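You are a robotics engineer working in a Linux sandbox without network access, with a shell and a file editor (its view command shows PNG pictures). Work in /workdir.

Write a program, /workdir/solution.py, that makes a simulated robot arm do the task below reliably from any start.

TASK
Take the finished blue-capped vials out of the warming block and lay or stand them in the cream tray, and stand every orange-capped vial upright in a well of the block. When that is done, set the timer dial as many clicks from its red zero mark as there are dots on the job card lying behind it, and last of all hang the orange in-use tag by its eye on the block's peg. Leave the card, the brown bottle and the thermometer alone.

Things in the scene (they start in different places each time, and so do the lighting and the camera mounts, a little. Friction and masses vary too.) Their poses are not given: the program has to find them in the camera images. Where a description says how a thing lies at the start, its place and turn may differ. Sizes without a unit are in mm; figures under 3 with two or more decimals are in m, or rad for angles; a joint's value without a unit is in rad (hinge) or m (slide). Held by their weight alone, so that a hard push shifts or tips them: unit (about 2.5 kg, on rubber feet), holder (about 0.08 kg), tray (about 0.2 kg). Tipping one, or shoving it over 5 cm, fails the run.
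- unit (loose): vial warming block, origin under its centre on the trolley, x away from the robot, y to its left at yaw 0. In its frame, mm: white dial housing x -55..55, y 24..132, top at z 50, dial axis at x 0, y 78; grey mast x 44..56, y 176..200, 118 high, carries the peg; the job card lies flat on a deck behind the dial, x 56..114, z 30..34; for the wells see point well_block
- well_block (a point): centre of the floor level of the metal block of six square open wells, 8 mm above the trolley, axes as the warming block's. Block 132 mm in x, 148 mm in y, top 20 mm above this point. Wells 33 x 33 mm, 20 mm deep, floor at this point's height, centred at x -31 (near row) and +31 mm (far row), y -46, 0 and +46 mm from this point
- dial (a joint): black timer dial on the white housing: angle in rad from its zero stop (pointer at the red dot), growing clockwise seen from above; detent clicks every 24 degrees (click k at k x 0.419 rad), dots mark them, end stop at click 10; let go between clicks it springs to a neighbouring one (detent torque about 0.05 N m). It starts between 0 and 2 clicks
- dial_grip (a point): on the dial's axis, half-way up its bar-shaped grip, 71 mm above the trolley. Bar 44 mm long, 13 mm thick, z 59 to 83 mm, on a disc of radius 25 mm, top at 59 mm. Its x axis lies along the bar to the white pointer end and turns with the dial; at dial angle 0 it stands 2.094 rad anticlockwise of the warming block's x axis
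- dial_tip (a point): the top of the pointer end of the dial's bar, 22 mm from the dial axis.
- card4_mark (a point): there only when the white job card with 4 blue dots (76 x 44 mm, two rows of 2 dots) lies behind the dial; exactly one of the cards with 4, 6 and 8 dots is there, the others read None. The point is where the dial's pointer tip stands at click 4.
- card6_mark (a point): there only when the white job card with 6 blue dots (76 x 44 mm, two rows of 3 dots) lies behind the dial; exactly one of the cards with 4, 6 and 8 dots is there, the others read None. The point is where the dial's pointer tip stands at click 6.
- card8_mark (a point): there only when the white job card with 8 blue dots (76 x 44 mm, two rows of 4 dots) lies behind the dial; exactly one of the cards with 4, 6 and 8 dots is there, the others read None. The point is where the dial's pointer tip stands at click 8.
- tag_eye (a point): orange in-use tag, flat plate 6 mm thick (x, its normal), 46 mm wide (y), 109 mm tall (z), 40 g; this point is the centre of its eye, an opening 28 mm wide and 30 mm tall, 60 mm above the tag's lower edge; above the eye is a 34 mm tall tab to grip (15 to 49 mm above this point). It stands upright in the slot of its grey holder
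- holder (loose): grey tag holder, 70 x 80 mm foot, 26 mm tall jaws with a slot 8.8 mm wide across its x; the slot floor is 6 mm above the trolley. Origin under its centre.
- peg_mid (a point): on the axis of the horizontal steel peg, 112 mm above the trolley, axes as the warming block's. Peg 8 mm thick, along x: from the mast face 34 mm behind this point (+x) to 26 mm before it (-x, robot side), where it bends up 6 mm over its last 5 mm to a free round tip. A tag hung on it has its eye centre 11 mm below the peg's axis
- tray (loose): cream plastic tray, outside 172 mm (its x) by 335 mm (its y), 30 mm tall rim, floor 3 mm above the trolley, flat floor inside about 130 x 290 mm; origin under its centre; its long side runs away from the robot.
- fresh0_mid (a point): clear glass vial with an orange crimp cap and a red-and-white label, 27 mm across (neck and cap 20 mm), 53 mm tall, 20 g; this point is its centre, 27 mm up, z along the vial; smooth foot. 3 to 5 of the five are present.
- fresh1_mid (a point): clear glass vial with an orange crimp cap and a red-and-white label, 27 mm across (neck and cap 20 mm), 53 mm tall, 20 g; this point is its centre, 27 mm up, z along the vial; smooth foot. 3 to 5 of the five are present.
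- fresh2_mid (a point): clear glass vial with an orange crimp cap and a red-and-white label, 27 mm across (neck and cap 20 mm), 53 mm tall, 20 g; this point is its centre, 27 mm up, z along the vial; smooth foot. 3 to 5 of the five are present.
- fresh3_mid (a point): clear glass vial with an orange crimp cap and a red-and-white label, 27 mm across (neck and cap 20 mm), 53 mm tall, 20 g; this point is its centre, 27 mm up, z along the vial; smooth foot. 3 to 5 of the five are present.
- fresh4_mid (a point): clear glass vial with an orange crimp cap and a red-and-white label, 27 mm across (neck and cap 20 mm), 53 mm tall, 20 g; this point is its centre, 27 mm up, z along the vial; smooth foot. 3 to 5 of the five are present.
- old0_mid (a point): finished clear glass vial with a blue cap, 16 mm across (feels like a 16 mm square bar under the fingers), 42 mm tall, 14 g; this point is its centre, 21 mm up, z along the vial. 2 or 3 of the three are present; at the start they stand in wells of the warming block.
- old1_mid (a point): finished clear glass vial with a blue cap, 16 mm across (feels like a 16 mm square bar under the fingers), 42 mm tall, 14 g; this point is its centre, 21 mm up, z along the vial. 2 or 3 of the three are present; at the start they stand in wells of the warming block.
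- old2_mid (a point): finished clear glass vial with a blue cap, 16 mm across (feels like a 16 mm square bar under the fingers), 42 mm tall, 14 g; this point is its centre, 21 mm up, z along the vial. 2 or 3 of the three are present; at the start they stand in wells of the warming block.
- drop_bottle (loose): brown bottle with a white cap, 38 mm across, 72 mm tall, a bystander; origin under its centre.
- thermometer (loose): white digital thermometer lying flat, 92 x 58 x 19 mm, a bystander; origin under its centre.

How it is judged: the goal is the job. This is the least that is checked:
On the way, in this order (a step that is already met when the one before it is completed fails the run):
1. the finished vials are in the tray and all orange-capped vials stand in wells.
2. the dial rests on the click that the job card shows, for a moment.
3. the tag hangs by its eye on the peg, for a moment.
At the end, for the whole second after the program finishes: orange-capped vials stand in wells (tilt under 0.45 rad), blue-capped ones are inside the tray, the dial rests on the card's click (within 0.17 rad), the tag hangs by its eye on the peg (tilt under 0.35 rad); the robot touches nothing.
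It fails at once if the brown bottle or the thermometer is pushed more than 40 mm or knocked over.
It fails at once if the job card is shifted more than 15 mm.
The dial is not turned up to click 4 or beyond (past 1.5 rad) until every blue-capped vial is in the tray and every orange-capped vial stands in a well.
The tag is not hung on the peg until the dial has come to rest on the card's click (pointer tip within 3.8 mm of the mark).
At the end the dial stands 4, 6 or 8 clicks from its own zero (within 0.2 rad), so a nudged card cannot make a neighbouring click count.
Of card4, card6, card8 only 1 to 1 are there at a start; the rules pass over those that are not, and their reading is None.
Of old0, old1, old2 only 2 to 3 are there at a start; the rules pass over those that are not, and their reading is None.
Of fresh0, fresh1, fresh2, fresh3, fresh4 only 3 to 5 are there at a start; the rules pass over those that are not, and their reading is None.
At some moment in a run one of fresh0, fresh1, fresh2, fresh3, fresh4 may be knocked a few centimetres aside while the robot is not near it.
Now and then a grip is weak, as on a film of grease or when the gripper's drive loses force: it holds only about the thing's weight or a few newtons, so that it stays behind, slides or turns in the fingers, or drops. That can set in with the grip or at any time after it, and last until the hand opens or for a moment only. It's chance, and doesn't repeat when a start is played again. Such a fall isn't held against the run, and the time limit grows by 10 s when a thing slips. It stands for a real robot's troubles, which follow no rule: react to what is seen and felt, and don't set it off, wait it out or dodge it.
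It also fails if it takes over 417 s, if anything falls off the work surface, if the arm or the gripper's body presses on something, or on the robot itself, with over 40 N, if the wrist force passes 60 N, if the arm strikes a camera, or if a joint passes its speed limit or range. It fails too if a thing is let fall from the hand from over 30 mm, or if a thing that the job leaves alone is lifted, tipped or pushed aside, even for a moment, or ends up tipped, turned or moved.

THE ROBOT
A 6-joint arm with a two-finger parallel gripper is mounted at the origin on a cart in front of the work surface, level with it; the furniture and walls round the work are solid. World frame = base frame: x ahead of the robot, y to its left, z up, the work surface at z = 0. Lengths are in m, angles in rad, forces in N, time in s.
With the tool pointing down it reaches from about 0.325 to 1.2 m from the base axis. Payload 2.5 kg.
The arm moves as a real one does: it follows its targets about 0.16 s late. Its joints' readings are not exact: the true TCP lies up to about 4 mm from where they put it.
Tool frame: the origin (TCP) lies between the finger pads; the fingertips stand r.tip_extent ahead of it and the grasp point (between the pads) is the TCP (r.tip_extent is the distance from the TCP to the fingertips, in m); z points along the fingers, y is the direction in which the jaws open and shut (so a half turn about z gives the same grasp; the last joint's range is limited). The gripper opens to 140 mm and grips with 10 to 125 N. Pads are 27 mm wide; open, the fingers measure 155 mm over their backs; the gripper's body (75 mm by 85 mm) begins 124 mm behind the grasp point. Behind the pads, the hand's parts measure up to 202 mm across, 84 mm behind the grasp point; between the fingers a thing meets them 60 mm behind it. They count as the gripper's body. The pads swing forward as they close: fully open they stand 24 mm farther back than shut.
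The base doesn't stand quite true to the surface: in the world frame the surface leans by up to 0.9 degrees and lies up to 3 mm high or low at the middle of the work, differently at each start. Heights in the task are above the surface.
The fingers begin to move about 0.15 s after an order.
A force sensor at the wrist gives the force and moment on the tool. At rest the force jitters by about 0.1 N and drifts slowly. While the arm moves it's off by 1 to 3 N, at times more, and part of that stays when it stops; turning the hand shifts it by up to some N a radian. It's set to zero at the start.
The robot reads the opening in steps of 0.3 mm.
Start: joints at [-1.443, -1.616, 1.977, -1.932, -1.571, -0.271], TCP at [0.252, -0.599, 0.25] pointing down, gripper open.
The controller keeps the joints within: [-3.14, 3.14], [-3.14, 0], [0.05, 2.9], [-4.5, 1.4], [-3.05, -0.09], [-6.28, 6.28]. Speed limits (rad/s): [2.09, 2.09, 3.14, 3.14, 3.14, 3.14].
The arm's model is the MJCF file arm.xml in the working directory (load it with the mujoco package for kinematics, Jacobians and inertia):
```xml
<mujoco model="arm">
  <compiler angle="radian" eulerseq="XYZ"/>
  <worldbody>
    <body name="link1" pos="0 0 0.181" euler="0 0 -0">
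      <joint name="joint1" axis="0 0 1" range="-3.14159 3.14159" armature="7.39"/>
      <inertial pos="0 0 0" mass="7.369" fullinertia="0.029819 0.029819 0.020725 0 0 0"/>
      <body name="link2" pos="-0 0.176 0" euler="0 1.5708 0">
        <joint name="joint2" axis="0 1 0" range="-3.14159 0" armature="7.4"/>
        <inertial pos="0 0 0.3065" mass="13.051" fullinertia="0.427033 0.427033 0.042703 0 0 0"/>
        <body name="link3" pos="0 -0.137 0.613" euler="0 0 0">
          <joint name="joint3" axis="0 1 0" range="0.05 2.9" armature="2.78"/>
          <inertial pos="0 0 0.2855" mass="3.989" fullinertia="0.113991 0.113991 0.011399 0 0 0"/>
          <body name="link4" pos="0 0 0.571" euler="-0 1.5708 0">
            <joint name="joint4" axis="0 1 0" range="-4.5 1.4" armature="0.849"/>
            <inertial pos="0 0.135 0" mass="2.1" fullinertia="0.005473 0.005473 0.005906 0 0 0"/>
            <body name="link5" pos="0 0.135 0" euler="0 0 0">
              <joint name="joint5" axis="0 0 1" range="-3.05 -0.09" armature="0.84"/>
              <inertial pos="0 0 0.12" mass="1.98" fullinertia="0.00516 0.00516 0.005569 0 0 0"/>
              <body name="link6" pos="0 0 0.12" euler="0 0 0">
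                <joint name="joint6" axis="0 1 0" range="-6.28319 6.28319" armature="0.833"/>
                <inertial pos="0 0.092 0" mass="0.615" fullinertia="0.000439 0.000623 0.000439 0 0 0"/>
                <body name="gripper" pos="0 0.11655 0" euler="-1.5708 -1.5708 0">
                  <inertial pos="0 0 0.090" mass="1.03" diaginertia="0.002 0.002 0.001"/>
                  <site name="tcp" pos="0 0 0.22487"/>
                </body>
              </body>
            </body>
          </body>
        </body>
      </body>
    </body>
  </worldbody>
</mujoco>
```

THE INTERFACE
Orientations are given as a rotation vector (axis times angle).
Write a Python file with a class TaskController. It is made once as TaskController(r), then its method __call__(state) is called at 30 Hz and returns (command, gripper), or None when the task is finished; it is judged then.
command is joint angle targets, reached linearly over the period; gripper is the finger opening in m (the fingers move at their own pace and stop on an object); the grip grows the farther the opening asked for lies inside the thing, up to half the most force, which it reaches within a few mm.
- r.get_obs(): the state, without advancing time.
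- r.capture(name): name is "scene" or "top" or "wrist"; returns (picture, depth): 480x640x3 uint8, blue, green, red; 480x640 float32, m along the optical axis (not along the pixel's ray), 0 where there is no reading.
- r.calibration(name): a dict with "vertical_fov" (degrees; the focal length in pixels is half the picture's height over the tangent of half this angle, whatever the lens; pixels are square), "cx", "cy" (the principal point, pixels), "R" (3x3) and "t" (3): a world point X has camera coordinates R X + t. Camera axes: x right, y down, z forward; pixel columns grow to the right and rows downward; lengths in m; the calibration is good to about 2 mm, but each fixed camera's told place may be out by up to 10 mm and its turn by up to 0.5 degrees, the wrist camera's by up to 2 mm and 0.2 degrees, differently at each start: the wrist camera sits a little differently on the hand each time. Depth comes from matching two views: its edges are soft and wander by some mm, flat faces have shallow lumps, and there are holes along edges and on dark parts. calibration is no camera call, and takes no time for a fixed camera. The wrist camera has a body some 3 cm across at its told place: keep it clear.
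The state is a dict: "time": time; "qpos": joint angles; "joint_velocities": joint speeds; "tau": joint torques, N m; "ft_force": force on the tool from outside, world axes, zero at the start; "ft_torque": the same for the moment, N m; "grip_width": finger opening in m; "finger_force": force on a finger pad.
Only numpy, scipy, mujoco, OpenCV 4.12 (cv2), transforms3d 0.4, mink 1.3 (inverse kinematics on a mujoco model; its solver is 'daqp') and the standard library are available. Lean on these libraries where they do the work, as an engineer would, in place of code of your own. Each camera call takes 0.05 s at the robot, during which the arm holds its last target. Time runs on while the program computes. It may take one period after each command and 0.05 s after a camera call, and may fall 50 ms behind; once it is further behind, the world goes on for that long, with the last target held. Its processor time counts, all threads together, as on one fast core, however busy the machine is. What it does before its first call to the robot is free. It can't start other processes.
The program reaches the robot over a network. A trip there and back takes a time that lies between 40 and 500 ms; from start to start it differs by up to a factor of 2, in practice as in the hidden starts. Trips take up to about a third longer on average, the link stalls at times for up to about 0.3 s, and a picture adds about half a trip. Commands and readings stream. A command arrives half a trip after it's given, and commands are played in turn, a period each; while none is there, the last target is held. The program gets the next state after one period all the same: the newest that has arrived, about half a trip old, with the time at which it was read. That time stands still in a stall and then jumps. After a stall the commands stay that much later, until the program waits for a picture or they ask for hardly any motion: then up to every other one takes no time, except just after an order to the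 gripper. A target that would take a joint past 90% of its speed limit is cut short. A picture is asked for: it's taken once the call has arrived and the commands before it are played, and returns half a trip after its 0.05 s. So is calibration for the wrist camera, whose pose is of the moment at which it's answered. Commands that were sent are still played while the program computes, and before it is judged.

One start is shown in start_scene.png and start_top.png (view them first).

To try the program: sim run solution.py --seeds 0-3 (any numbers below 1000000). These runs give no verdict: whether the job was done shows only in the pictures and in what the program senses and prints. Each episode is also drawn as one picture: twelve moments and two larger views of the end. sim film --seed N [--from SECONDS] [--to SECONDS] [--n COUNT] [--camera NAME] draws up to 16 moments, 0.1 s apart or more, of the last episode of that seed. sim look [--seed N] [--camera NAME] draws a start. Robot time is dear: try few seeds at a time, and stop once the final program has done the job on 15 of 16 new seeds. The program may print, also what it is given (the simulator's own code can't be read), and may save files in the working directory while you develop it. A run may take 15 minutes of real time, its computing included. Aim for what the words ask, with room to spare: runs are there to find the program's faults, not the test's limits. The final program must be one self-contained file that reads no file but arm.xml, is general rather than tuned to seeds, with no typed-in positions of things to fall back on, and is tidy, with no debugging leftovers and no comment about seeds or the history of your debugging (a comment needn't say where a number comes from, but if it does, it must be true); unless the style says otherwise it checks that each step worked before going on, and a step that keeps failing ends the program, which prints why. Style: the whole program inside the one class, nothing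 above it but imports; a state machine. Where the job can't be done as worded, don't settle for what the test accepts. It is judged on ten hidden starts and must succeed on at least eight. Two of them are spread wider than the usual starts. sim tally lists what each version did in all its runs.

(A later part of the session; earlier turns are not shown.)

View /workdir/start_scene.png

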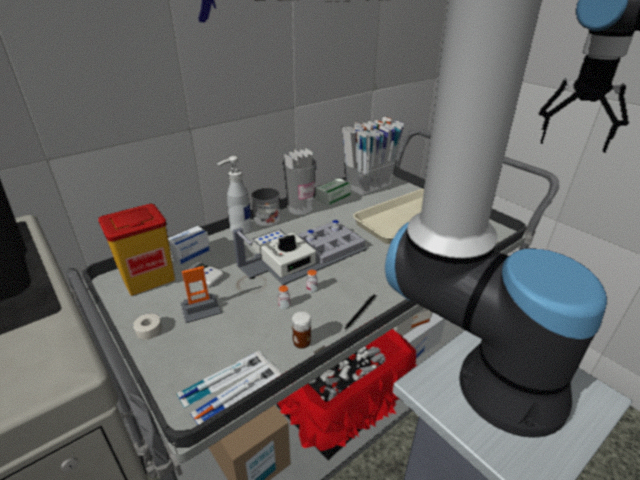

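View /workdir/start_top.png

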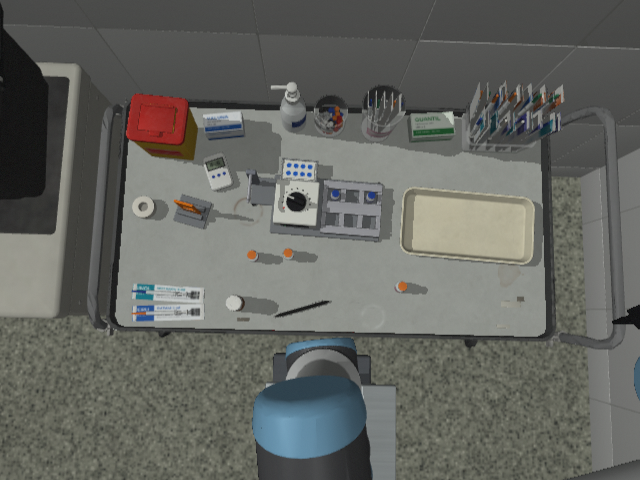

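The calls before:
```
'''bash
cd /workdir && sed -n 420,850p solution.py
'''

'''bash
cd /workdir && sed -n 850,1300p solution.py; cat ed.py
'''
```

```text
            yield from self.move(self.raised(0.02), speed=0.05, max_force=np.inf)
            if self.held.kind == "blue":
                return self.put_in_tray
            return self.hang_tag if self.held.kind == "tag" and self.held.plumb else self.set_down
        self.held = None
        yield from self.release()
        return self.survey

    # ------------------------------------------------------------------ progress

    def note_placed(self, kind, count):
        if count > self.placed[kind]:
            self.setbacks = 0
        self.placed[kind] = count
        self.total[kind] = max(self.total[kind], count)

    def is_placed(self, item):
        """Whether a measured item is where the job wants it."""
        if item.kind == "blue":
            return bool(self.over_tray(self.middle(item)[:2], 0.008) and self.middle(item)[2] < self.TRAY_RIM + 0.002)
        if item.kind == "orange":
            offsets = np.abs(self.WELLS - self.to_frame(self.unit, self.middle(item)[:2]))
            return bool(offsets.max(1).min() < 0.009 and item.axis[2] > 0.95
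                        and abs(item.foot[2] - self.WELL_FLOOR) < 0.005)
        eye = item.foot + item.axis * self.KINDS["tag"].eye
        offset = np.r_[self.to_frame(self.unit, eye[:2]), eye[2] + 0.011] - self.PEG
        return bool(np.all(np.abs(offset) < (0.034, 0.016, 0.008)))

    # ------------------------------------------------------------------ motion

    def tool_frame(self, q):
        """TCP position and tool axes in the work frame."""
        self.data.qpos[:] = q
        mujoco.mj_kinematics(self.model, self.data)
        site = self.data.site("tcp")
        return site.xpos @ self.tilt - (0, 0, self.level), self.tilt.T @ site.xmat.reshape(3, 3)

    @staticmethod
    def axes(pose):
        """Tool axes of a pose: at pitch 0 the fingers point down, above 0 towards the yaw."""
        return Rotation.from_euler("ZYX", (pose[3], -pose[4], np.pi)).as_matrix()

    def solve_joints(self, pose):
        self.ik_config.update(self.q)
        self.ik_task.set_target(mink.SE3.from_rotation_and_translation(
            mink.SO3.from_matrix(self.tilt @ self.axes(pose)),
            self.tilt @ (pose[:3] + (0, 0, self.level))))
        for _ in range(2):
            velocity = mink.solve_ik(self.ik_config, [self.ik_task], 1.0, "daqp", damping=1e-8)
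            self.ik_config.integrate_inplace(velocity, 1.0)
        return self.ik_config.q

    def move(self, goal, speed=0.25, turn_speed=1.1, max_force=25):
        """Minimum-jerk straight move. On meeting a force it backs out and fails."""
        start, change = self.pose.copy(), goal - self.pose
        distance, turn = np.linalg.norm(change[:3]), abs(change[3]) + 2 * abs(change[4])
        if distance < 1e-4 and turn < 1e-3:
            return
        duration = max(np.hypot(distance / speed, turn / turn_speed), 2.0 * distance ** 0.5,
                       0.8 * turn ** 0.5, 0.3)
        free_force = self.state["ft_force"].copy()
        path = [start]
        for u in np.linspace(0, 1, int(duration * self.RATE) + 1)[1:]:
            self.pose = start + change * u ** 3 * (10 - 15 * u + 6 * u * u)
            self.q = self.solve_joints(self.pose)
            path.append(self.pose)
            yield
            force = np.linalg.norm(self.state["ft_force"] - free_force)
            if force > max_force + 4 * abs(self.pose[3:] - start[3:]).sum():
                retreat = path[max(len(path) - self.RATE, 0)].copy()
                retreat[2] = max(retreat[2], self.pose[2])
                yield from self.move(retreat, max_force=np.inf)
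                raise self.StepFailed(f"met {force:.0f} N on the way")
            if self.held is not None and not self.jaws_hold():
                self.held = None
                yield from self.move(self.pose + 2 * (path[-1] - path[-2]), max_force=np.inf)
                raise self.StepFailed("the thing slipped out of the fingers")

    def probe(self, goal, steps):
        """Feel past an edge in short steps from rest. If it is hit, go back and return False."""
        start, free_force = self.pose.copy(), self.state["ft_force"].copy()
        for pose in np.linspace(start, goal, steps + 1)[1:]:
            yield from self.move(pose, speed=0.02, max_force=np.inf)
            yield from self.settle()
            if np.linalg.norm(self.state["ft_force"] - free_force) > 5:
                yield from self.move(start, max_force=np.inf)
                return False
        return True

    def touch_down(self, depth, speed=0.002):
        """Creep straight down by at most `depth`, and stay just above the first contact."""
        yield from self.settle()
        free_force, step = self.state["ft_force"][2], speed / self.RATE
        for tick in range(int(depth / step) + self.RATE // 2):
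            if tick * step < depth:
                self.pose = self.raised(-step)
                self.q = self.solve_joints(self.pose)
            yield
            if self.state["ft_force"][2] - free_force > 3:
                contact = self.tool_frame(self.state["qpos"])[0][2]
                yield from self.move(self.raised(contact + 0.001 - self.pose[2]), max_force=np.inf)
                yield from self.settle()
                return

    def settle(self):
        """Wait until the readings show the arm at its target, or at rest next to it."""
        for tick in range(2 * self.RATE):
            error = np.abs(self.state["qpos"] - self.q).max()
            resting = tick > 0.7 * self.RATE and np.abs(self.state["joint_velocities"]).max() < 0.01
            if error < (3e-3 if resting else 3e-4):
                return
            yield

    def travel(self, goal):
        """Move the empty hand, going over everything in between with the fingers down."""
        if np.abs((goal - self.pose)[[0, 1, 3, 4]]).max() > 0.005:
            yield from self.move(np.r_[self.pose[:2], max(self.pose[2], self.travel_z - 0.003), self.pose[3], 0.0])
            yield from self.move(np.r_[goal[:2], max(goal[2], self.travel_z), goal[3], 0.0])
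        yield from self.move(goal)

    def carry(self, goal):
        """Bring the held item above a pose, just high enough to clear what is on the way."""
        path = np.linspace(self.pose, goal, 30) * (1, 1, 0, 1, 0)
        spec = self.KINDS[self.held.kind]
        radius = spec.girth + 0.012 + (0.0 if self.held.plumb else spec.length / 2 + 0.02)
        distance = cKDTree(path[:, :2]).query(self.scene[:, :2], distance_upper_bound=0.12)[0]
        top = self.scene[distance < radius, 2].max(initial=0.0)
        drop = max(self.hang_depth(pitch) for pitch in np.linspace(self.pose[4], goal[4], 7))
        height = max(top + drop + 0.015, goal[2], self.pose[2])
        beside = self.scene[(distance < 0.12) & (self.scene[:, 2] > height - 0.03)]
        while height < 0.3 and any(self.clearance(pose + (0, 0, height, 0, 0), spec.width, beside) < 0.006
                                   for pose in path[::2]):
            height += 0.01
        for x, y, _, yaw, pitch in (self.pose, path[0], path[-1], goal):
            yield from self.move(np.array([x, y, height, yaw, pitch]), speed=0.13, turn_speed=0.9, max_force=12)

    def raised(self, height):
        return self.pose + (0, 0, height, 0, 0)

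    def backed_off(self, pose, distance):
        return np.r_[pose[:3] - distance * self.axes(pose)[:, 2], pose[3:]]

    def nearest_yaw(self, yaw, period=2 * np.pi, reference=None):
        """The equivalent yaw closest to a reference, well inside the last joint's range."""
        reference = np.clip(self.pose[3] if reference is None else reference, -2.0, 2.0)
        return reference + (yaw - reference + period / 2) % period - period / 2

    def camera_over(self, spot, yaw, height=None):
        """The pose that puts the wrist camera straight above a spot."""
        if self.hand_eye is None:
            self.wrist_lens = self.r.calibration("wrist")
            position, axes = self.tool_frame(self.q)
            to_world = self.wrist_lens["R"].T
            self.hand_eye = (axes.T @ to_world, (-to_world @ self.wrist_lens["t"] - position) @ axes)
        if self.setbacks >= 2:      # look from another place, out of any glare
            spot = spot + 0.02 * np.array([0.5 * np.cos(2.4 * self.setbacks), 2 * np.sin(2.4 * self.setbacks)])
        pose = np.r_[spot, height or self.travel_z, self.nearest_yaw(yaw), 0.0]
        pose[:2] -= (self.axes(pose) @ self.hand_eye[1])[:2]
        return pose

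    def viewpoint(self, spot):
        """A reachable pose, clear of tall things, with the wrist camera above a spot."""
        for height in self.travel_z + np.arange(0, 0.2, 0.04):
            poses = [self.camera_over(spot, self.unit[2] + quarter * np.pi / 2, height)
                     for quarter in (1, 3, 0, 2)]
            for pose in sorted(poses, key=lambda p: abs(p[3] - self.pose[3])):
                if self.reachable(pose) and self.clearance(pose, self.opening, self.scene) > 0.025:
                    return pose
        raise self.StepFailed("there is no room to look at the thing")

    # ------------------------------------------------------------------ the gripper

    def wait_for_jaws(self, done):
        """Wait until the opening satisfies `done` and has stopped changing."""
        widths = []
        for _ in range(3 * self.RATE):
            yield
            widths.append((self.state["time"], self.state["grip_width"]))
            earlier = [width for time, width in widths if time < widths[-1][0] - 0.12]
            if earlier and done(widths[-1][1]) and abs(earlier[-1] - widths[-1][1]) < 0.0004:
                return True
        return False

    def close_on(self, width, squeeze):
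        """Close the jaws on a thing, a little further each time until the pads feel it."""
        yield from self.settle()
        for extra in (0.0, 0.0005, 0.001):
            self.opening = width - squeeze - extra
            for _ in range(self.RATE // 2):
                yield
            if not (yield from self.wait_for_jaws(lambda opening: opening < width + 0.008)):
                break
            if self.state["finger_force"] > 2 * self.WEAK_GRIP:
                return
        raise self.StepFailed(f"no proper grip: {self.state['finger_force']:.0f} N at "
                              f"{self.state['grip_width'] * 1e3:.0f} mm on a thing of {width * 1e3:.0f} mm")

    @staticmethod
    def pad_setback(opening):
        """How much farther back the pads stand at an opening than when shut."""
        return 0.024 * (opening / 0.14) ** 2.35

    def jaws_hold(self):
        return self.state["finger_force"] > 0.25 or self.state["grip_width"] > self.opening + 0.0005

    def release(self):
        """Open the jaws a little and draw the fingers back."""
        yield from self.settle()
        self.held = None
        self.opening = min(self.state["grip_width"] + 0.014, 0.09)
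        if not (yield from self.wait_for_jaws(lambda opening: opening > self.opening - 0.003)):
            raise self.StepFailed("the jaws do not open")
        yield from self.move(self.backed_off(self.pose, 0.04), speed=0.1)

    def check_held(self):
        """Look at the item in the fingers and note how it sits there now."""
        held = self.held
        yield from self.settle()
        held.faltered = False
        view = yield from self.wrist_view(between_fingers=True)
        if not self.jaws_hold():
            raise self.StepFailed("the thing slipped out of the fingers")
        if not held.plumb:
            return
        seen = self.tag_in_hand(view) if held.kind == "tag" else self.vial_in_hand(view)
        if seen is None:
            held.plumb, held.doubt = False, 0.012
            raise self.StepFailed("the thing sits oddly in the fingers")
        held.foot, held.axis = seen
        if held.kind == "orange" and abs(held.axis[0]) > 0.07:
            held.plumb, held.doubt = False, 0.006

    def recheck_held(self):
        """Come to rest, and look at the item again if the grip has been felt to falter."""
        yield from self.settle()
        if self.held.faltered:
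            yield from self.check_held()

    def vial_in_hand(self, view):
        """Foot and axis, in the tool frame, of a vial gripped upright; None if its cap is not seen."""
        held, spec = self.held, self.KINDS[self.held.kind]
        points = (view.points[view.smooth] - view.tcp) @ view.axes
        top = points[np.all(np.abs(points - (0.0, 0.0, 0.006)) < (0.016, 0.004, 0.021), axis=1)]
        top = top[top[:, 2] < np.percentile(top[:, 2], 30) + 0.003] if len(top) else top
        if len(top) < 120 or np.ptp(top[:, 0]) < spec.cap:
            return None
        cap = np.array([np.percentile(top[:, 0], (2, 98)).mean(), 0.0, np.median(top[:, 2])])
        axis = held.axis
        if held.kind == "orange":
            # The cap's colour gives a sharper outline than its depth, and the flank that faces
            # the camera shows whether the vial has turned.
            for seen in self.find_caps(view, "orange"):
                seen = (seen - view.tcp) @ view.axes * (1, 0, 1)
                if np.linalg.norm(seen - cap) < 0.005:
                    cap = seen
            points = (view.points[view.valid] - view.tcp) @ view.axes - cap
            flank = points[np.all(np.abs(points - (0.012, 0.0, 0.033)) < (0.022, 0.005, 0.013), axis=1)]
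            if len(flank) < 40:
                return None
            x, _, z = np.median(flank, axis=0)
            lean = x - self.FLANK_SEEN
            axis = -np.array([lean if abs(lean) > 0.0013 else 0.0, 0.0, z])
            axis /= np.linalg.norm(axis)
        return cap - axis * spec.length, axis

    def tag_in_hand(self, view):
        """Foot and axis, in the tool frame, of the tag, from its top and the edge facing the camera."""
        spec = self.KINDS["tag"]
        points = (view.points[view.valid] - view.tcp) @ view.axes
        points = points[np.all(np.abs(points - (0.025, 0.0, 0.03)) < (0.035, 0.0022, 0.055), axis=1)]
        edge = points[points[:, 2] > 0.028][:, ::2]
        if len(edge) < 60:
            return None
        line = cv2.fitLine(np.float32(edge * 1e3), cv2.DIST_HUBER, 0, 0.01, 0.01).ravel()
        axis = -np.sign(line[1]) * np.array([line[0], 0.0, line[1]])
        outward = np.array([-axis[2], 0.0, axis[0]])
        on_edge = np.array([line[2], 0.0, line[3]]) / 1e3
        inset = (on_edge - points) @ outward
        top = points[(inset > 0.0025) & (inset < 0.009)]
        if len(top) < 15 or abs(axis[0]) > 0.5:
            return None
        corner = on_edge + axis * np.median((top - on_edge) @ axis)
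        return corner - outward * spec.girth - axis * spec.length, axis

    # ------------------------------------------------------------------ planning

    def middle(self, item):
        return item.foot + item.axis * self.KINDS[item.kind].length / 2

    @staticmethod
    def reach(point):
        return np.hypot(point[0], point[1])

    def reachable(self, pose):
        return self.reach(self.backed_off(pose, 0.34)) > self.MIN_REACH

    def clearance(self, pose, opening, points):
        """Distance from the hand to the nearest point; room ahead of the tips counts threefold."""
        jaw = opening / 2
        boxes = ((-0.0135, 0.0135, jaw + 0.009, -0.020, self.r.tip_extent),    # pads
                 (-0.019, 0.019, jaw + 0.033, -0.060, -0.020),                 # knuckles
                 (-0.020, 0.020, max(0.064, jaw + 0.035), -0.124, -0.060),     # links
                 (-0.043, 0.043, 0.060, -0.225, -0.124),                       # body
                 (0.0, 0.100, 0.035, -0.225, -0.180),                          # camera
                 (-0.070, 0.070, 0.070, -0.400, -0.225))                       # wrist
        x, y, z = ((points - pose[:3]) @ self.axes(pose)).T
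        return min(np.maximum.reduce([x0 - x, x - x1, np.abs(y) - half, z0 - z,
                                      (z - z1) * (3 if z1 > 0 else 1)]).min(initial=1.0)
                   for x0, x1, half, z0, z1 in boxes)

    def remember(self, view):
        """Replace the obstacle points that a wrist picture covers with its own."""
        seen = view.points[::4, ::4][view.smooth[::4, ::4]]
        seen = seen[(seen[:, 2] > -0.01) & (np.linalg.norm(seen[:, :2] - view.eye[:2], axis=1) < 0.22)]
        covered = np.zeros(self.MAP_SHAPE, np.uint8)
        covered.flat[self.map_index(seen)] = 1
        covered = cv2.morphologyEx(covered, cv2.MORPH_CLOSE, np.ones((3, 3), np.uint8))
        keep = (covered.flat[self.map_index(self.scene)] == 0) | (self.scene[:, 2] > 0.09)
        self.scene = np.vstack([self.scene[keep], seen[seen[:, 2] > 0.005]])

    def forget(self, item):
        """Take an item's own points out of the obstacles."""
        spec, points = self.KINDS[item.kind], self.scene
        along = np.clip((points - item.foot) @ item.axis, 0.0, spec.length)
        distance = np.linalg.norm(points - item.foot - along[:, None] * item.axis, axis=1)
        own = distance < spec.girth + (0.016 if item.kind == "tag" and item.axis[2] == 1 else 0.007)
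        if item.kind == "tag" and abs(item.axis[2]) < 0.5:
            own &= points[:, 2] < item.foot[2] + along * item.axis[2] + 0.008
        self.scene = points[~own | (points[:, 2] < self.support_height(points, 0.0) + 0.002)]

    def grasp_options(self, item):
        """Ways to grip an item, as (penalty, fingertip centre, yaw, pitch, width)."""
        spec = self.KINDS[item.kind]
        if item.axis[2] == 1:
            tips = item.foot + (0, 0, spec.grip)
            if item.kind == "tag":
                for yaw in item.heading + np.array([0, np.pi]):
                    yield 0.0, tips, yaw, 0.0, spec.width
                return
            for yaw in self.unit[2] + np.arange(0, 2 * np.pi, np.pi / 12):
                for rise, pitch in ((0.0, 0.0), (0.004, 0.0), (0.0, 0.3)):
                    yield (0.002 * abs(np.cos(yaw - self.unit[2])) + rise + 0.03 * pitch,
                           tips + (0, 0, rise), yaw, pitch, spec.width)
            return
        # A fallen thing is gripped from its top end at half its tilt, so that the hand leans
        # as far the other way once it is upright. Failing that, it is just moved into the open.
        tilt, heading = np.arccos(item.axis[2]), np.arctan2(-item.axis[1], -item.axis[0])
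        width = 2 * spec.girth if item.kind == "tag" else spec.width
        leans = (0.0, 0.3, -0.3) if item.kind == "blue" else (tilt / 2, tilt / 2 - 0.15, 0.0, 0.3, -0.3)
        for rank, lean in enumerate(leans):
            penalty = 0.001 * rank + 0.008 * (item.kind != "blue" and tilt - lean > self.MAX_PITCH)
            approach = self.axes((0, 0, 0, heading, lean))[:, 2]
            shifts = [0.0, 0.006, 0.012]
            if tilt - lean > self.MAX_PITCH:
                shifts += [-0.02, -0.035, -0.05, -0.062] if item.kind == "tag" else [-0.008]
            for shift in shifts:
                for depth in np.arange(-0.012, 0.0101, 0.002):
                    pad_corner = depth * np.cos(lean) + 0.0135 * abs(np.sin(lean))
                    if pad_corner < (0.0 if item.kind == "tag" else 0.003):
                        continue
                    tips = item.foot + item.axis * (spec.grip - 0.006 + shift) + approach * depth
                    for yaw, pitch in ((heading, lean), (heading + np.pi, -lean)):
                        yield penalty + 0.2 * min(abs(shift), 0.015) + 0.5 * abs(0.01 - pad_corner), tips, yaw, pitch, width
        if item.kind != "tag" and tilt > 1.3:
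            side = np.array([-np.sin(heading), np.cos(heading), 0.0])
            for offset in (0.0, 0.005, -0.005, 0.009, -0.009):
                for yaw in (heading + np.pi / 2, heading - np.pi / 2):
                    tips = self.middle(item) + side * offset - (0, 0, spec.width / 2 - 0.004)
                    yield 0.015 + 0.3 * abs(offset), tips, yaw, 0.0, spec.length

    def plan_grasp(self, item):
        """The grip with the best balance of room for the hand and fitness for what follows."""
        points = self.within_hands_reach(item.foot[:2])
        best = SimpleNamespace(score=-np.inf)
        for penalty, tips, yaw, pitch, width in sorted(self.grasp_options(item), key=lambda option: option[0]):
            pose = self.backed_off(np.r_[tips, self.nearest_yaw(yaw), pitch], self.r.tip_extent)
            penalty += 0.0005 * abs(pose[3] - self.pose[3])
            floor_room = 3 * (tips[2] - 0.0135 * abs(np.sin(pitch)))
            if 0.012 - penalty <= best.score or floor_room < 0.003 or not self.reachable(pose):
                continue
            for play in (0.022, 0.012):
                room = min(self.clearance(pose, width + play, points), floor_room, 0.012)
                score = room - penalty - 0.3 * (0.022 - play)
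                if room > 0.001 and score > best.score:
                    best = SimpleNamespace(score=score, pose=pose, opening=width + play, width=width)
        if best.score == -np.inf:
            raise self.StepFailed(f"there is no room to grip the {item.kind} thing")
        return best

    def within_hands_reach(self, spot, radius=0.11):
        """The obstacle points that a hand working at a spot could touch, leaning or not."""
        return self.scene[np.linalg.norm(self.scene[:, :2] - spot, axis=1) < radius + 1.6 * self.scene[:, 2]]

    def upright_pitch(self):
        """The hand's pitch at which the held item is upright, or None if it is too steep."""
        x, y, z = self.held.axis
        pitch = np.arctan2(x, -z)
        return pitch if abs(y) < 0.2 and abs(pitch) <= self.MAX_PITCH else None

    def hang_depth(self, pitch):
        """How far the held item, or else the fingertips, reach below the TCP."""
        held, spec, up = self.held, self.KINDS[self.held.kind], self.axes((0, 0, 0, 0, pitch))[2]
        rise = held.axis @ up
        item = -held.foot @ up - min(rise, 0) * spec.length + spec.width / 2 * np.sqrt(max(1 - rise ** 2, 0))
        return max(item, self.r.tip_extent * np.cos(pitch) + 0.0135 * abs(np.sin(pitch)))

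    def resting_pose(self, spot, support, yaw, pitch):
        """The pose with the held item's middle above a spot, just clear of its support."""
        pose = np.r_[spot, 0.0, yaw, pitch]
        pose[:2] -= (self.axes(pose) @ self.middle(self.held))[:2]
        pose[2] = support + self.RELEASE_GAP + self.hang_depth(pitch)
        return pose

    def tag_pose(self, x, rise):
        """The pose with the held tag upright, its eye at x along the peg and `rise` above it."""
        pitch = self.upright_pitch()
        if self.held.plumb:
            yaw = self.nearest_yaw(self.unit[2] + np.pi / 2, np.pi)
        else:
            yaw = self.nearest_yaw(self.unit[2] + (0.0 if pitch > 0 else np.pi))
        pose = np.r_[self.from_frame(self.unit, (x, self.PEG[1])), self.PEG[2] + rise, yaw, pitch]
        pose[:3] -= self.axes(pose) @ (self.held.foot + self.held.axis * self.KINDS["tag"].eye)
        return pose

    def plan_insertion(self):
        """An empty well and a yaw that leave the hand room: far row first, jaws across the rows."""
        if not self.free_wells:
            raise self.StepFailed("no well is empty")
        points = self.within_hands_reach(self.from_frame(self.unit, self.WELLS.mean(0)), 0.17)
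        options = [(well, self.nearest_yaw(self.unit[2] + np.radians(turn)))
                   for turn in (90, 60, 120, 30, 150, 0) for well in self.free_wells]
```

```text
                   for turn in (90, 60, 120, 30, 150, 0) for well in self.free_wells]
        best, most_room = None, -np.inf
        for well, yaw in options:
            pose = self.resting_pose(self.from_frame(self.unit, well), self.WELL_FLOOR, yaw, 0.0)
            room = self.clearance(pose, self.KINDS["orange"].width + 0.012, points)
            if room > most_room:
                best, most_room = (well, yaw), room
            if room > 0.006:
                break
        return best

    def plan_set_down(self):
        """A clear spot, yaw and pitch: upright if it can be, else laid where it can be righted."""
        held, spec = self.held, self.KINDS[self.held.kind]
        pitch = self.upright_pitch()
        standing = pitch is not None
        if not standing:
            level = np.arctan2(held.axis[2], held.axis[0]) if abs(held.axis[1]) < 0.7 else 0.0
            pitch = np.clip((level + np.pi / 2) % np.pi - np.pi / 2, -self.MAX_PITCH, self.MAX_PITCH)
        cells = self.map_cells()[::5, ::5].reshape(-1, 2)
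        cells = cells[(np.abs(self.background[::5, ::5]).ravel() < 0.012)
                      & (np.linalg.norm(cells, axis=1) > self.MIN_REACH + 0.06)]
        room = cKDTree(self.scene[:, :2]).query(cells)[0] - (0.0 if standing else spec.length / 2)
        cost = np.linalg.norm(cells - self.pose[:2], axis=1) + 8 * np.maximum(0.055 - room, 0)
        headroom = cKDTree(self.scene[self.scene[:, 2] > 0.065, :2]).query(cells)[0]
        cost += 4 * np.maximum(0.11 - headroom, 0) + 2 * (self.support_height(cells, 0.02) > 0)
        for spot in cells[np.argsort(cost)[:40]]:
            points = self.within_hands_reach(spot)
            for turn in sorted(np.arange(-np.pi, np.pi, np.pi / 6), key=abs):
                yaw = self.nearest_yaw(self.pose[3] + turn)
                poses = [self.resting_pose(spot, 0.0, yaw, pitch)]
                if not standing:
                    x, y, _ = self.axes(poses[0]) @ held.axis
                    poses.append(np.r_[spot + 0.02 * np.array([x, y]), 0.025, np.arctan2(-y, -x), np.pi / 4])
                if all(self.reachable(pose) and self.clearance(pose, 0.07, points) > 0.01 for pose in poses):
                    return spot, yaw, pitch
        raise self.StepFailed("there is no clear spot to put the thing down")

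    # ------------------------------------------------------------------ frames and maps

    @staticmethod
    def from_frame(frame, xy):
        c, s = np.cos(frame[2]), np.sin(frame[2])
        return np.asarray(xy) @ np.array([[c, s], [-s, c]]) + frame[:2]

    @staticmethod
    def to_frame(frame, xy):
        c, s = np.cos(frame[2]), np.sin(frame[2])
        return (xy - frame[:2]) @ np.array([[c, -s], [s, c]])

    def unit_height(self, xy, margin=0.0):
        x, y = xy[..., 0], xy[..., 1]
        height = np.zeros(x.shape, np.float32)
        for x0, x1, y0, y1, top in self.UNIT_BOXES:
            height[(x > x0 - margin) & (x < x1 + margin) & (y > y0 - margin) & (y < y1 + margin)] = top
        for well_x, well_y in self.WELLS:
            height[np.maximum(np.abs(x - well_x), np.abs(y - well_y)) < 0.0165 - margin] = self.WELL_FLOOR
        return height

    def tray_height(self, xy, margin=0.0):
        inside = np.minimum(self.TRAY_HALF[0] - np.abs(xy[..., 0]), self.TRAY_HALF[1] - np.abs(xy[..., 1]))
        return np.select([inside > 0.014 + 1.5 * margin, inside > -margin],
                         [self.TRAY_FLOOR, self.TRAY_RIM], 0.0).astype(np.float32)

    def support_height(self, points, margin):
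        """Height of the warming block or the tray under some points, with widened edges."""
        return np.maximum(self.unit_height(self.to_frame(self.unit, points[..., :2]), margin),
                          self.tray_height(self.to_frame(self.tray, points[..., :2]), 2 * margin))

    def over_wells(self, xy):
        return np.abs(self.to_frame(self.unit, xy) - self.WELLS.mean(0)).max(-1) < 0.07

    def over_tray(self, xy, inset):
        return np.all(np.abs(self.to_frame(self.tray, xy)) < self.TRAY_HALF - inset, axis=-1)

    def clutter(self, height, cells):
        """Map of the trolley's edges and of the bystanders above a height, widened by some cells."""
        mask = (self.background > height) | (self.background < -0.02)
        mask &= self.support_height(self.map_cells(), 0.012) == 0
        return cv2.dilate(mask.astype(np.uint8), np.ones((cells, cells), np.uint8)) > 0

    def map_cells(self):
        return self.MAP_ORIGIN + self.CELL * np.moveaxis(np.indices(self.MAP_SHAPE), 0, -1)

    def map_index(self, points):
        index = np.rint((points[:, :2] - self.MAP_ORIGIN) / self.CELL).astype(int)
        return np.ravel_multi_index(index.T, self.MAP_SHAPE, mode="clip")

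    def height_map(self, points):
        index, size = self.map_index(points), np.prod(self.MAP_SHAPE)
        count = np.bincount(index, minlength=size).reshape(self.MAP_SHAPE)
        total = np.bincount(index, np.clip(points[:, 2], -0.05, 0.13), size).reshape(self.MAP_SHAPE)
        heights = np.where(count > 0, total / np.maximum(count, 1), -0.05).astype(np.float32)
        return np.where(count > 0, heights, cv2.medianBlur(heights, 3))

    def match(self, heights, shape, turn):
        """Pose (x, y, yaw) at which a shape's heights fit the height map best."""
        half = 56
        grid = self.CELL * np.moveaxis(np.mgrid[-half:half + 1, -half:half + 1], 0, -1)
        padded = np.pad(np.clip(heights, 0.0, 0.06), half)

        def fit(yaw):
            local = self.to_frame(np.array([0.0, 0.0, yaw]), grid)
            template = cv2.GaussianBlur(np.minimum(shape(local), 0.06), (0, 0), 1.2)
            mask = (shape(local, 0.006) > 0).astype(np.float32)
            cost = cv2.matchTemplate(padded, template, cv2.TM_SQDIFF, mask=mask) / mask.sum()
            least, _, (column, row), _ = cv2.minMaxLoc(cost)
            return least, *(self.MAP_ORIGIN + self.CELL * np.array([row, column])), yaw

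        rough = min(map(fit, np.arange(-turn / 2, turn / 2, 0.12)))
        return np.array(min(map(fit, rough[3] + np.arange(-0.06, 0.061, 0.02)))[1:])

    # ------------------------------------------------------------------ cameras

    def make_view(self, name, lens, axes, position):
        """Take a picture and lift it to points, for a camera with the given axes and position."""
        image, depth = self.r.capture(name)
        focal = 240 / np.tan(np.radians(lens["vertical_fov"]) / 2)
        centre = np.float32([lens["cx"], lens["cy"]])
        rays = np.dstack([(self.pixels - centre) / np.float32(focal), np.ones_like(depth)])
        rays = cv2.transform(rays, axes)
        return SimpleNamespace(image=image, hsv=cv2.cvtColor(image, cv2.COLOR_BGR2HSV), depth=depth,
                               valid=depth > 0, rays=rays, eye=np.array(position), focal=focal,
                               points=rays * depth[..., None] + np.float32(position))

    @staticmethod
    def fit_surface(points, tolerances):
        """The plane z = a x + b y + c of the trolley's top, as (a, b, c)."""
        points = points[np.abs(points[:, 2]) < 0.04]
        terms = np.c_[points[:, :2], np.ones(len(points))]
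        plane = np.array([0.0, 0.0, np.percentile(points[:, 2], 35)])
        for tolerance in tolerances:
            close = np.abs(terms @ plane - points[:, 2]) < tolerance
            plane = np.linalg.lstsq(terms[close], points[close, 2], rcond=None)[0]
        return plane

    def top_view(self):
        if self.top_lens is None:
            self.top_lens = self.r.calibration("top")
        axes = self.top_lens["R"].T
        view = self.make_view("top", self.top_lens, axes, self.top_shift - axes @ self.top_lens["t"])
        a, b, c = self.fit_surface(view.points[view.valid][::7], (0.015, 0.008, 0.005, 0.004, 0.003))
        view.points[..., 2] -= a * view.points[..., 0] + b * view.points[..., 1] + c
        view.eye[2] -= a * view.eye[0] + b * view.eye[1] + c
        return view

    def wrist_view(self, between_fingers=False):
        """A wrist picture at rest; it also resets z = 0 to the trolley's top hereabouts."""
        yield from self.settle()
        tcp, axes = self.tool_frame(self.q)
        view = self.make_view("wrist", self.wrist_lens, axes @ self.hand_eye[0], tcp + axes @ self.hand_eye[1])
        view.tcp, view.axes = tcp, axes
        if not between_fingers:
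            ahead = view.points @ np.float32(axes[:, 2]) - tcp @ axes[:, 2]
            aside = view.points @ np.float32(axes[:, 0]) - tcp @ axes[:, 0]
            hand = view.valid & (ahead < self.r.tip_extent + 0.006) & (np.abs(aside) < 0.045)
            hand[:int(self.wrist_lens["cy"])] = False
            view.valid &= cv2.dilate(hand.astype(np.uint8), np.ones((15, 15), np.uint8)) == 0
        bare = view.points[::4, ::4][view.valid[::4, ::4]]
        bare = bare[(np.abs(bare[:, 2]) < 0.02) & (self.support_height(bare, 0.012) == 0)]
        if self.clicks is None:
            view.surface = self.fit_surface(bare, (0.01, 0.005, 0.003, 0.002))
            level = view.surface @ np.r_[view.eye[:2], 1.0]
            view.surface[2] -= level
        else:
            bare = bare[np.abs(bare[:, 2]) < 0.005]
            nearest = np.argsort(np.linalg.norm(bare[:, :2] - view.eye[:2], axis=1))[:2500]
            level = np.median(bare[nearest, 2]) if len(nearest) > 200 else 0.0
        for z in (view.points[..., 2], view.eye[2:], view.tcp[2:]):
            z -= level
        self.pose = self.raised(-level)
        self.level += level
        kernel = np.ones((3, 3), np.uint8)
        view.smooth = view.valid & (cv2.morphologyEx(view.depth, cv2.MORPH_GRADIENT, kernel) < 0.006)
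        if self.clicks is not None and not between_fingers:
            self.remember(view)
        return view

    @staticmethod
    def on_plane(view, mask, height):
        """Where the rays of some pixels meet a horizontal plane."""
        rays = view.rays[mask]
        return view.eye[:2] + rays[:, :2] * ((height - view.eye[2]) / rays[:, 2:])

    def colour_mask(self, view, colour):
        return np.any([cv2.inRange(view.hsv, low, high) for low, high in self.COLOURS[colour]], axis=0)

    @staticmethod
    def semi_axes(xy):
        """Short and long semi-axis of the ellipse that a patch of points fills."""
        return 2 * np.sqrt(np.abs(np.linalg.eigvalsh(np.cov(xy.T))))

    @staticmethod
    def blobs(mask, least, most=np.inf):
        """Pixel indices of each connected patch of a mask with an area in the given range."""
        count, labels, stats, _ = cv2.connectedComponentsWithStats(mask.astype(np.uint8))
        for label in range(1, count):
            left, top, width, height, area = stats[label]
            if least <= area <= most:
                rows, columns = np.nonzero(labels[top:top + height, left:left + width] == label)
                yield rows + top, columns + left

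    # ------------------------------------------------------------------ seeing from the top

    def orange_things(self, view):
        """Rough places of the fresh vials that stand on the trolley, and of the tag."""
        caps, tags = [], []
        points = view.points[view.valid & (view.points[..., 2] > -0.02)]
        for blob in self.blobs(self.colour_mask(view, "orange"), 30):
            top = view.points[blob][view.valid[blob], 2].max(initial=-1.0)
            xy = self.on_plane(view, blob, self.KINDS["orange"].length)
            centre, (narrow, wide) = xy.mean(0), self.semi_axes(xy)
            around = points[np.linalg.norm(points[:, :2] - centre, axis=1) < 0.04]
            if not 0 < top < 0.14 or len(around) == 0:
                continue
            if np.mean(around[:, 2] > self.support_height(around, 0.004) + 0.025) > 0.5:
                continue    # part of the clutter, like a pill in a jar
            if narrow > 0.0075 and wide < 0.014 and 0.025 < top < 0.075 and not self.over_wells(centre):
                caps.append(centre)
            elif len(xy) > 55 and wide > 0.022:
                height = top if narrow > 0.018 and top < 0.06 else 0.075
                tags.append((len(xy), self.on_plane(view, blob, height).mean(0)))
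        return caps, max(tags, key=lambda tag: tag[0], default=(0, None))[1]

    def new_things(self, heights):
        """Places where something stands or lies that was not there at the start."""
        cells = self.map_cells()
        rise = heights - cv2.dilate(self.background, np.ones((3, 3), np.uint8))
        mast = self.unit_height(self.to_frame(self.unit, cells), 0.012) > 0.1
        new = (cv2.blur(rise, (2, 2)) > 0.007) & (heights < 0.09)
        new &= ~(self.over_wells(cells) | self.over_tray(cells, 0.0) | mast | self.clutter(0.03, 7))
        return [cells[blob].mean(0) for blob in self.blobs(new, 12, 250)]

    # ------------------------------------------------------------------ seeing from the wrist

    def dial_dots(self):
        angles = self.DIAL_ZERO - self.CLICK * np.arange(11)
        return self.DIAL + self.DOT_RING * np.c_[np.cos(angles), np.sin(angles)]

    def track_unit(self, view):
        """Update the warming block's pose from its dial's dots; returns (seen, model) pairs."""
        green = view.image[..., 1].astype(np.float32)
        light = cv2.morphologyEx(green, cv2.MORPH_CLOSE, np.ones((13, 13), np.uint8))
        darkest = cv2.erode(green, np.ones((9, 9), np.uint8))
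        dark = (darkest < 0.78 * light) & (green < darkest + 0.35 * (light - darkest))
        housing = view.valid & (np.abs(view.points[..., 2] - self.HOUSING_TOP) < 0.004)
        if housing.sum() < 1000:
            raise self.StepFailed("the dial housing is not in sight")
        height = np.median(view.points[housing][:, 2])
        seen = np.array([self.on_plane(view, blob, height).mean(0) for blob in self.blobs(dark, 5, 120)
                         if housing[blob].mean() > 0.6]).reshape(-1, 2)
        if len(seen) < 7:
            raise self.StepFailed("the dial's dots are not in sight")
        dots, tree = self.dial_dots(), cKDTree(seen)
        expected = self.from_frame(self.unit, dots)
        shifts = (seen[:, None] - expected).reshape(-1, 2)
        misfit = np.minimum(tree.query(expected + shifts[:, None])[0], 0.005).sum(1)
        unit = self.unit + np.r_[shifts[misfit.argmin()], 0.0]
        for tolerance in (0.006, 0.002, 0.001):
            distance, index = tree.query(self.from_frame(unit, dots))
            close = distance < tolerance
            if close.sum() < 7:
                raise self.StepFailed("the dial's dots do not match")
            found, model = seen[index[close]], dots[close]
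            unit = least_squares(lambda u: 1e3 * (self.from_frame(u, model) - found).ravel(), unit).x
        self.unit = unit
        return np.c_[found, np.full(len(found), height)], model

    def fit_hand_eye(self, shots):
        """Find the camera's errors and the trolley's slope that make the shots agree."""
        axes, position = self.hand_eye

        def corrected(x):
            turn = Rotation.from_rotvec(x[:3]).as_matrix()
            lens = np.array([[1 + x[5], 0, x[6]], [0, 1 + x[5], x[7]], [0, 0, 1]])
            tilt = Rotation.from_rotvec(np.r_[x[8:10], 0.0]).as_matrix()
            return turn @ axes @ lens, turn @ position + np.r_[x[3:5], 0.0], tilt

        def residuals(x):
            new_axes, new_position, tilt = corrected(x)
            out = [x[:8] / (0.01, 0.01, 0.02, 0.003, 0.003, 0.004, 0.005, 0.005)]
            for view, found, model in shots:
                change = view.axes @ new_axes @ axes.T @ view.axes.T
                work = ((found - view.eye) @ change.T + view.axes @ new_position + view.tcp) @ tilt
                normal = np.r_[-view.surface[:2], 1.0] @ np.linalg.inv(change) @ tilt
                out += [(work[:, :2] - self.from_frame(x[10:], model)).ravel() / 0.0006, normal[:2] / 0.0015]
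            return np.concatenate(out)

        x = least_squares(residuals, np.r_[np.zeros(10), self.unit], x_scale=0.001).x
        *self.hand_eye, self.tilt = corrected(x)
        self.unit = x[10:]
        self.level = (np.r_[shots[-1][0].eye[:2], self.level] @ self.tilt)[2]
        tcp, tool_axes = self.tool_frame(self.q)
        self.pose = np.r_[tcp, self.nearest_yaw(np.arctan2(tool_axes[1, 0], tool_axes[0, 0])), 0.0]

    def count_card_dots(self, view):
        """The number of round spots on the deck that are bluer than the card."""
        x, y = np.moveaxis(self.to_frame(self.unit, view.eye[:2] + view.rays[..., :2] * (
            (self.CARD_TOP - view.eye[2]) / view.rays[..., 2:])), -1, 0)
        deck = (x > 0.058) & (x < 0.114) & (np.abs(y - self.DIAL[1]) < 0.043)
        if not deck.any():
            return 0
        blueness = view.image[..., 0].astype(int) - view.image[..., 2]
        spots = deck & (blueness > np.median(blueness[deck]) + 25)
        sizes = [self.semi_axes(self.on_plane(view, blob, self.CARD_TOP)) for blob in self.blobs(spots, 40)]
        return sum(bool(narrow > 0.004 and wide < 0.008) for narrow, wide in sizes)

    def read_dial(self, view):
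        """The dial's angle from zero, by the white stripe on its bar."""
        bar = view.points[..., 2] > self.HOUSING_TOP
        xy = self.to_frame(self.unit, self.on_plane(view, bar, self.BAR_TOP)) - self.DIAL
        radius, brightness = np.linalg.norm(xy, axis=1), view.hsv[..., 2][bar].astype(float)
        ring = (radius > 0.008) & (radius < 0.018)
        stripe = ring & (brightness > (np.median(brightness[ring]) + brightness[ring].max()) / 2)
        x, y = xy[stripe].mean(0)
        if np.hypot(x, y) < 0.01:
            raise self.StepFailed("the dial's pointer is not seen")
        return (self.DIAL_ZERO - np.arctan2(y, x) + 1.0) % (2 * np.pi) - 1.0

    def well_is_empty(self, view, well):
        points = view.points[::2, ::2][view.valid[::2, ::2]]
        inside = np.abs(self.to_frame(self.unit, points[:, :2]) - well).max(1) < 0.011
        return inside.sum() > 20 and np.mean(points[inside, 2] > self.WELL_FLOOR + 0.012) < 0.2

    def find_caps(self, view, kind):
        """Centres of the level, round caps of one colour."""
        mask = self.colour_mask(view, kind).astype(np.uint8)
        cores = (cv2.erode(mask, cv2.getStructuringElement(cv2.MORPH_ELLIPSE, (9, 9))) > 0)
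        for core in self.blobs(cores, 30, 4000):
            points = view.points[core][view.valid[core]].astype(float)
            if len(points) < 25:
                continue
            height = np.median(points[:, 2])
            rows, columns = (np.clip(index.min() - 6, 0, None) for index in core)
            window = np.s_[rows:core[0].max() + 7, columns:core[1].max() + 7]
            disc = np.zeros(mask.shape, bool)
            disc[window] = (mask[window] > 0) & (view.hsv[window][..., 1] > 0.6 * np.median(view.hsv[core][:, 1]))
            disc[window] &= ~view.valid[window] | (view.points[window][..., 2] > height - 0.015)
            xy = self.on_plane(view, disc, height)
            spread = self.semi_axes(xy)
            centred = points - points.mean(0)
            slope = np.linalg.norm(np.linalg.lstsq(centred[:, :2], centred[:, 2], rcond=None)[0])
            if np.abs(spread / self.KINDS[kind].cap - 1).max() < 0.15 and slope < 0.3:
                yield np.r_[xy.mean(0), height]

    def find_vials(self, view, centre, radius):
        """All vials near a place: by their caps' colour, else by their shape."""
        up = np.array([0.0, 0.0, 1.0])
        vials = [SimpleNamespace(kind=kind, foot=cap - up * self.KINDS[kind].length, axis=up)
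                 for kind in ("orange", "blue") for cap in self.find_caps(view, kind)
                 if -0.006 < cap[2] - self.KINDS[kind].length < 0.06]
        points = view.points[::2, ::2]
        raised = view.smooth[::2, ::2] & (points[..., 2] > 0.010) & (points[..., 2] < 0.09)
        raised &= np.linalg.norm(points[..., :2] - centre, axis=-1) < radius + 0.03
        rest = points[raised]
        unknown = rest[:, 2] > self.support_height(rest, 0.003) + 0.005
        unknown &= ~(self.clutter(0.009, 5) | self.clutter(0.04, 9)).flat[self.map_index(rest)]
        for vial in vials:
            unknown &= np.linalg.norm(rest[:, :2] - vial.foot[:2], axis=1) > self.KINDS[vial.kind].girth + 0.007
        raised[raised] = unknown
        raised = cv2.morphologyEx(raised.astype(np.uint8), cv2.MORPH_OPEN, np.ones((3, 3), np.uint8))
        for rows, columns in self.blobs(raised, 50, 1500):
            patch = (2 * rows, 2 * columns)
            vials += self.standing_vial(view, patch) or self.fallen_vial(view, patch)
        return [vial for vial in vials if np.linalg.norm(self.middle(vial)[:2] - centre) < radius]

    def standing_vial(self, view, patch):
        """The upright vial, if any, that a raised patch shows; for caps paled by glare."""
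        points = view.points[patch].astype(float)
        lid = points[:, 2] > np.percentile(points[:, 2], 90) - 0.003
        blue, _, red = np.median(view.image[patch][lid], axis=0)
        kind = "orange" if red - blue > 35 else "blue"
        foot = points[lid].mean(0) - (0, 0, self.KINDS[kind].length)
        if lid.sum() < 30 or np.abs(self.semi_axes(points[lid, :2]) / self.KINDS[kind].cap - 0.9).max() > 0.35:
            return []
        if abs(foot[2] - self.support_height(foot[None], 0.0)[0]) > 0.005:
            return []
        return [SimpleNamespace(kind=kind, foot=foot, axis=np.array([0.0, 0.0, 1.0]))]

    def fallen_vial(self, view, patch):
        """The lying or leaning vial, if any, that a raised patch shows."""
        points = view.points[patch].astype(float)
        around = np.zeros(view.valid.shape, np.uint8)
        around[patch] = 1
        around = cv2.dilate(around, np.ones((15, 15), np.uint8)) > 0
        marks = {colour: self.colour_mask(view, colour) & around for colour in self.COLOURS}
        kind = max(marks, key=lambda colour: marks[colour].sum())
        if marks[kind].sum() < 8 or len(points) < 70:
            return []
        spec, mark = self.KINDS[kind], self.on_plane(view, marks[kind], np.median(points[:, 2])).mean(0)

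        def distances(x):
            axis = x[3:] / np.linalg.norm(x[3:])
            along = (points - x[:3]) @ axis + spec.length / 2
            radial = np.linalg.norm(np.cross(points - x[:3], axis), axis=1)
            profile = np.interp(along, (spec.shoulder - 0.002, spec.shoulder + 0.003), (spec.girth, spec.cap))
            outside = np.maximum.reduce([radial - profile, -along, along - spec.length])
            return 1e3 * np.r_[outside, 0.01 * (np.linalg.norm(x[3:]) - 1)]

        lengthwise = np.linalg.svd(points - points.mean(0), full_matrices=False)[2][0]
        start = points.mean(0) - (0, 0, 0.75 * spec.girth)
        signs = (np.sign((mark - start[:2]) @ lengthwise[:2]),) if kind == "orange" else (1, -1)
        fits = [least_squares(distances, np.r_[start - (0, 0, 0.01 * rise), sign * lengthwise + (0, 0, rise)],
                              loss="soft_l1", x_scale=(1e-3,) * 3 + (0.05,) * 3, max_nfev=25)
                for sign in signs for rise in (0.0, 0.8)]
        best = min(fits, key=lambda fit: fit.cost)
        axis = best.x[3:] / np.linalg.norm(best.x[3:])
        spine = best.x[:3] + np.linspace(-0.5, 0.5, 9)[:, None] * spec.length * axis
        gaps = spine[:, 2] - spec.girth * np.hypot(*axis[:2]) - self.support_height(spine, 0.008)
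        if np.mean(np.abs(best.fun) < 2.5) < 0.75 or gaps.min() > 0.006 or spine[:, 2].min() < 0.002:
            return []
        return [SimpleNamespace(kind=kind, foot=spine[0], axis=axis)]

    def measure_tag(self, view, spot):
        """The tag near a spot, upright or fallen."""
        spec = self.KINDS["tag"]
        near = view.valid & (np.linalg.norm(view.points[..., :2] - spot, axis=-1) < 0.08)
        chroma = np.ptp(view.image, axis=-1) / np.median(view.hsv[..., 2])    # the brown bottle's is low
        blob = max((b for b in self.blobs(self.colour_mask(view, "orange"), 300)
                    if near[b].mean() > 0.4 and np.percentile(chroma[b], 80) > 0.42),
                   key=lambda b: len(b[0]), default=None)
        if blob is None:
            raise self.StepFailed("the tag is not where it was seen")
        points = view.points[blob][view.valid[blob]].astype(float)
        top = np.percentile(points[:, 2], 90)
        if top > 0.1:
            centre, sides, angle = cv2.minAreaRect(np.float32(self.on_plane(view, blob, top) * 1e3))
            if min(sides) > 10:     # one face shows too, so go by the top edge alone
                centre, sides, angle = cv2.minAreaRect(np.float32(points[points[:, 2] > top - 0.012, :2] * 1e3))
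            return SimpleNamespace(kind="tag", foot=np.r_[np.array(centre) / 1e3, top - spec.length],
                                   axis=np.array([0.0, 0.0, 1.0]),
                                   heading=np.radians(angle) + (np.pi / 2 if sides[1] > sides[0] else 0.0))
        points = view.points[blob][view.smooth[blob]].astype(float)
        plane = np.linalg.svd(points - points.mean(0), full_matrices=False)[2]
        normal, rays = plane[2] * np.sign(plane[2, 2]), view.rays[blob]
        face = view.eye + rays * ((points.mean(0) - view.eye) @ normal / (rays @ normal))[:, None]
        flat = (face - points.mean(0)) @ plane[:2].T
        centre, sides, angle = cv2.minAreaRect(np.float32(flat * 1e3))
        if abs(max(sides) / 1e3 - spec.length) > 0.02:
            raise self.StepFailed("the fallen tag is not seen whole")
        centre, angle = np.array(centre) / 1e3, np.radians(angle) + (np.pi / 2 if sides[1] > sides[0] else 0.0)
        along = np.array([np.cos(angle), np.sin(angle)])
        # The eye lies towards the tab, so more of the midline is missing on that side of the centre.
        on_midline = np.abs((flat - centre) @ (along[1], -along[0])) < 0.012
        offsets = ((flat - centre) @ along)[on_midline]
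        if np.sum(np.abs(offsets - 0.015) < 0.005) > np.sum(np.abs(offsets + 0.015) < 0.005):
            along = -along
        axis = along @ plane[:2]
        middle = points.mean(0) + centre @ plane[:2] - normal * spec.width / 2
        return SimpleNamespace(kind="tag", foot=middle - axis * spec.length / 2, axis=axis)
import re
s=open('solution.py').read()
def rep(a,b):
    global s
    assert s.count(a)==1,(s.count(a),a)
    s=s.replace(a,b)
def fn(name,new):
    global s
    m=re.search(r'    def %s\(.*?(?=\n\n    (def |@|# ---)|\Z)'%name,s,re.S); assert m,name
    s=s[:m.start()]+new.strip('\n')+s[m.end():]
    if not s.endswith('\n'): s+='\n'
def save(): open('solution.py','w').write(s)
```

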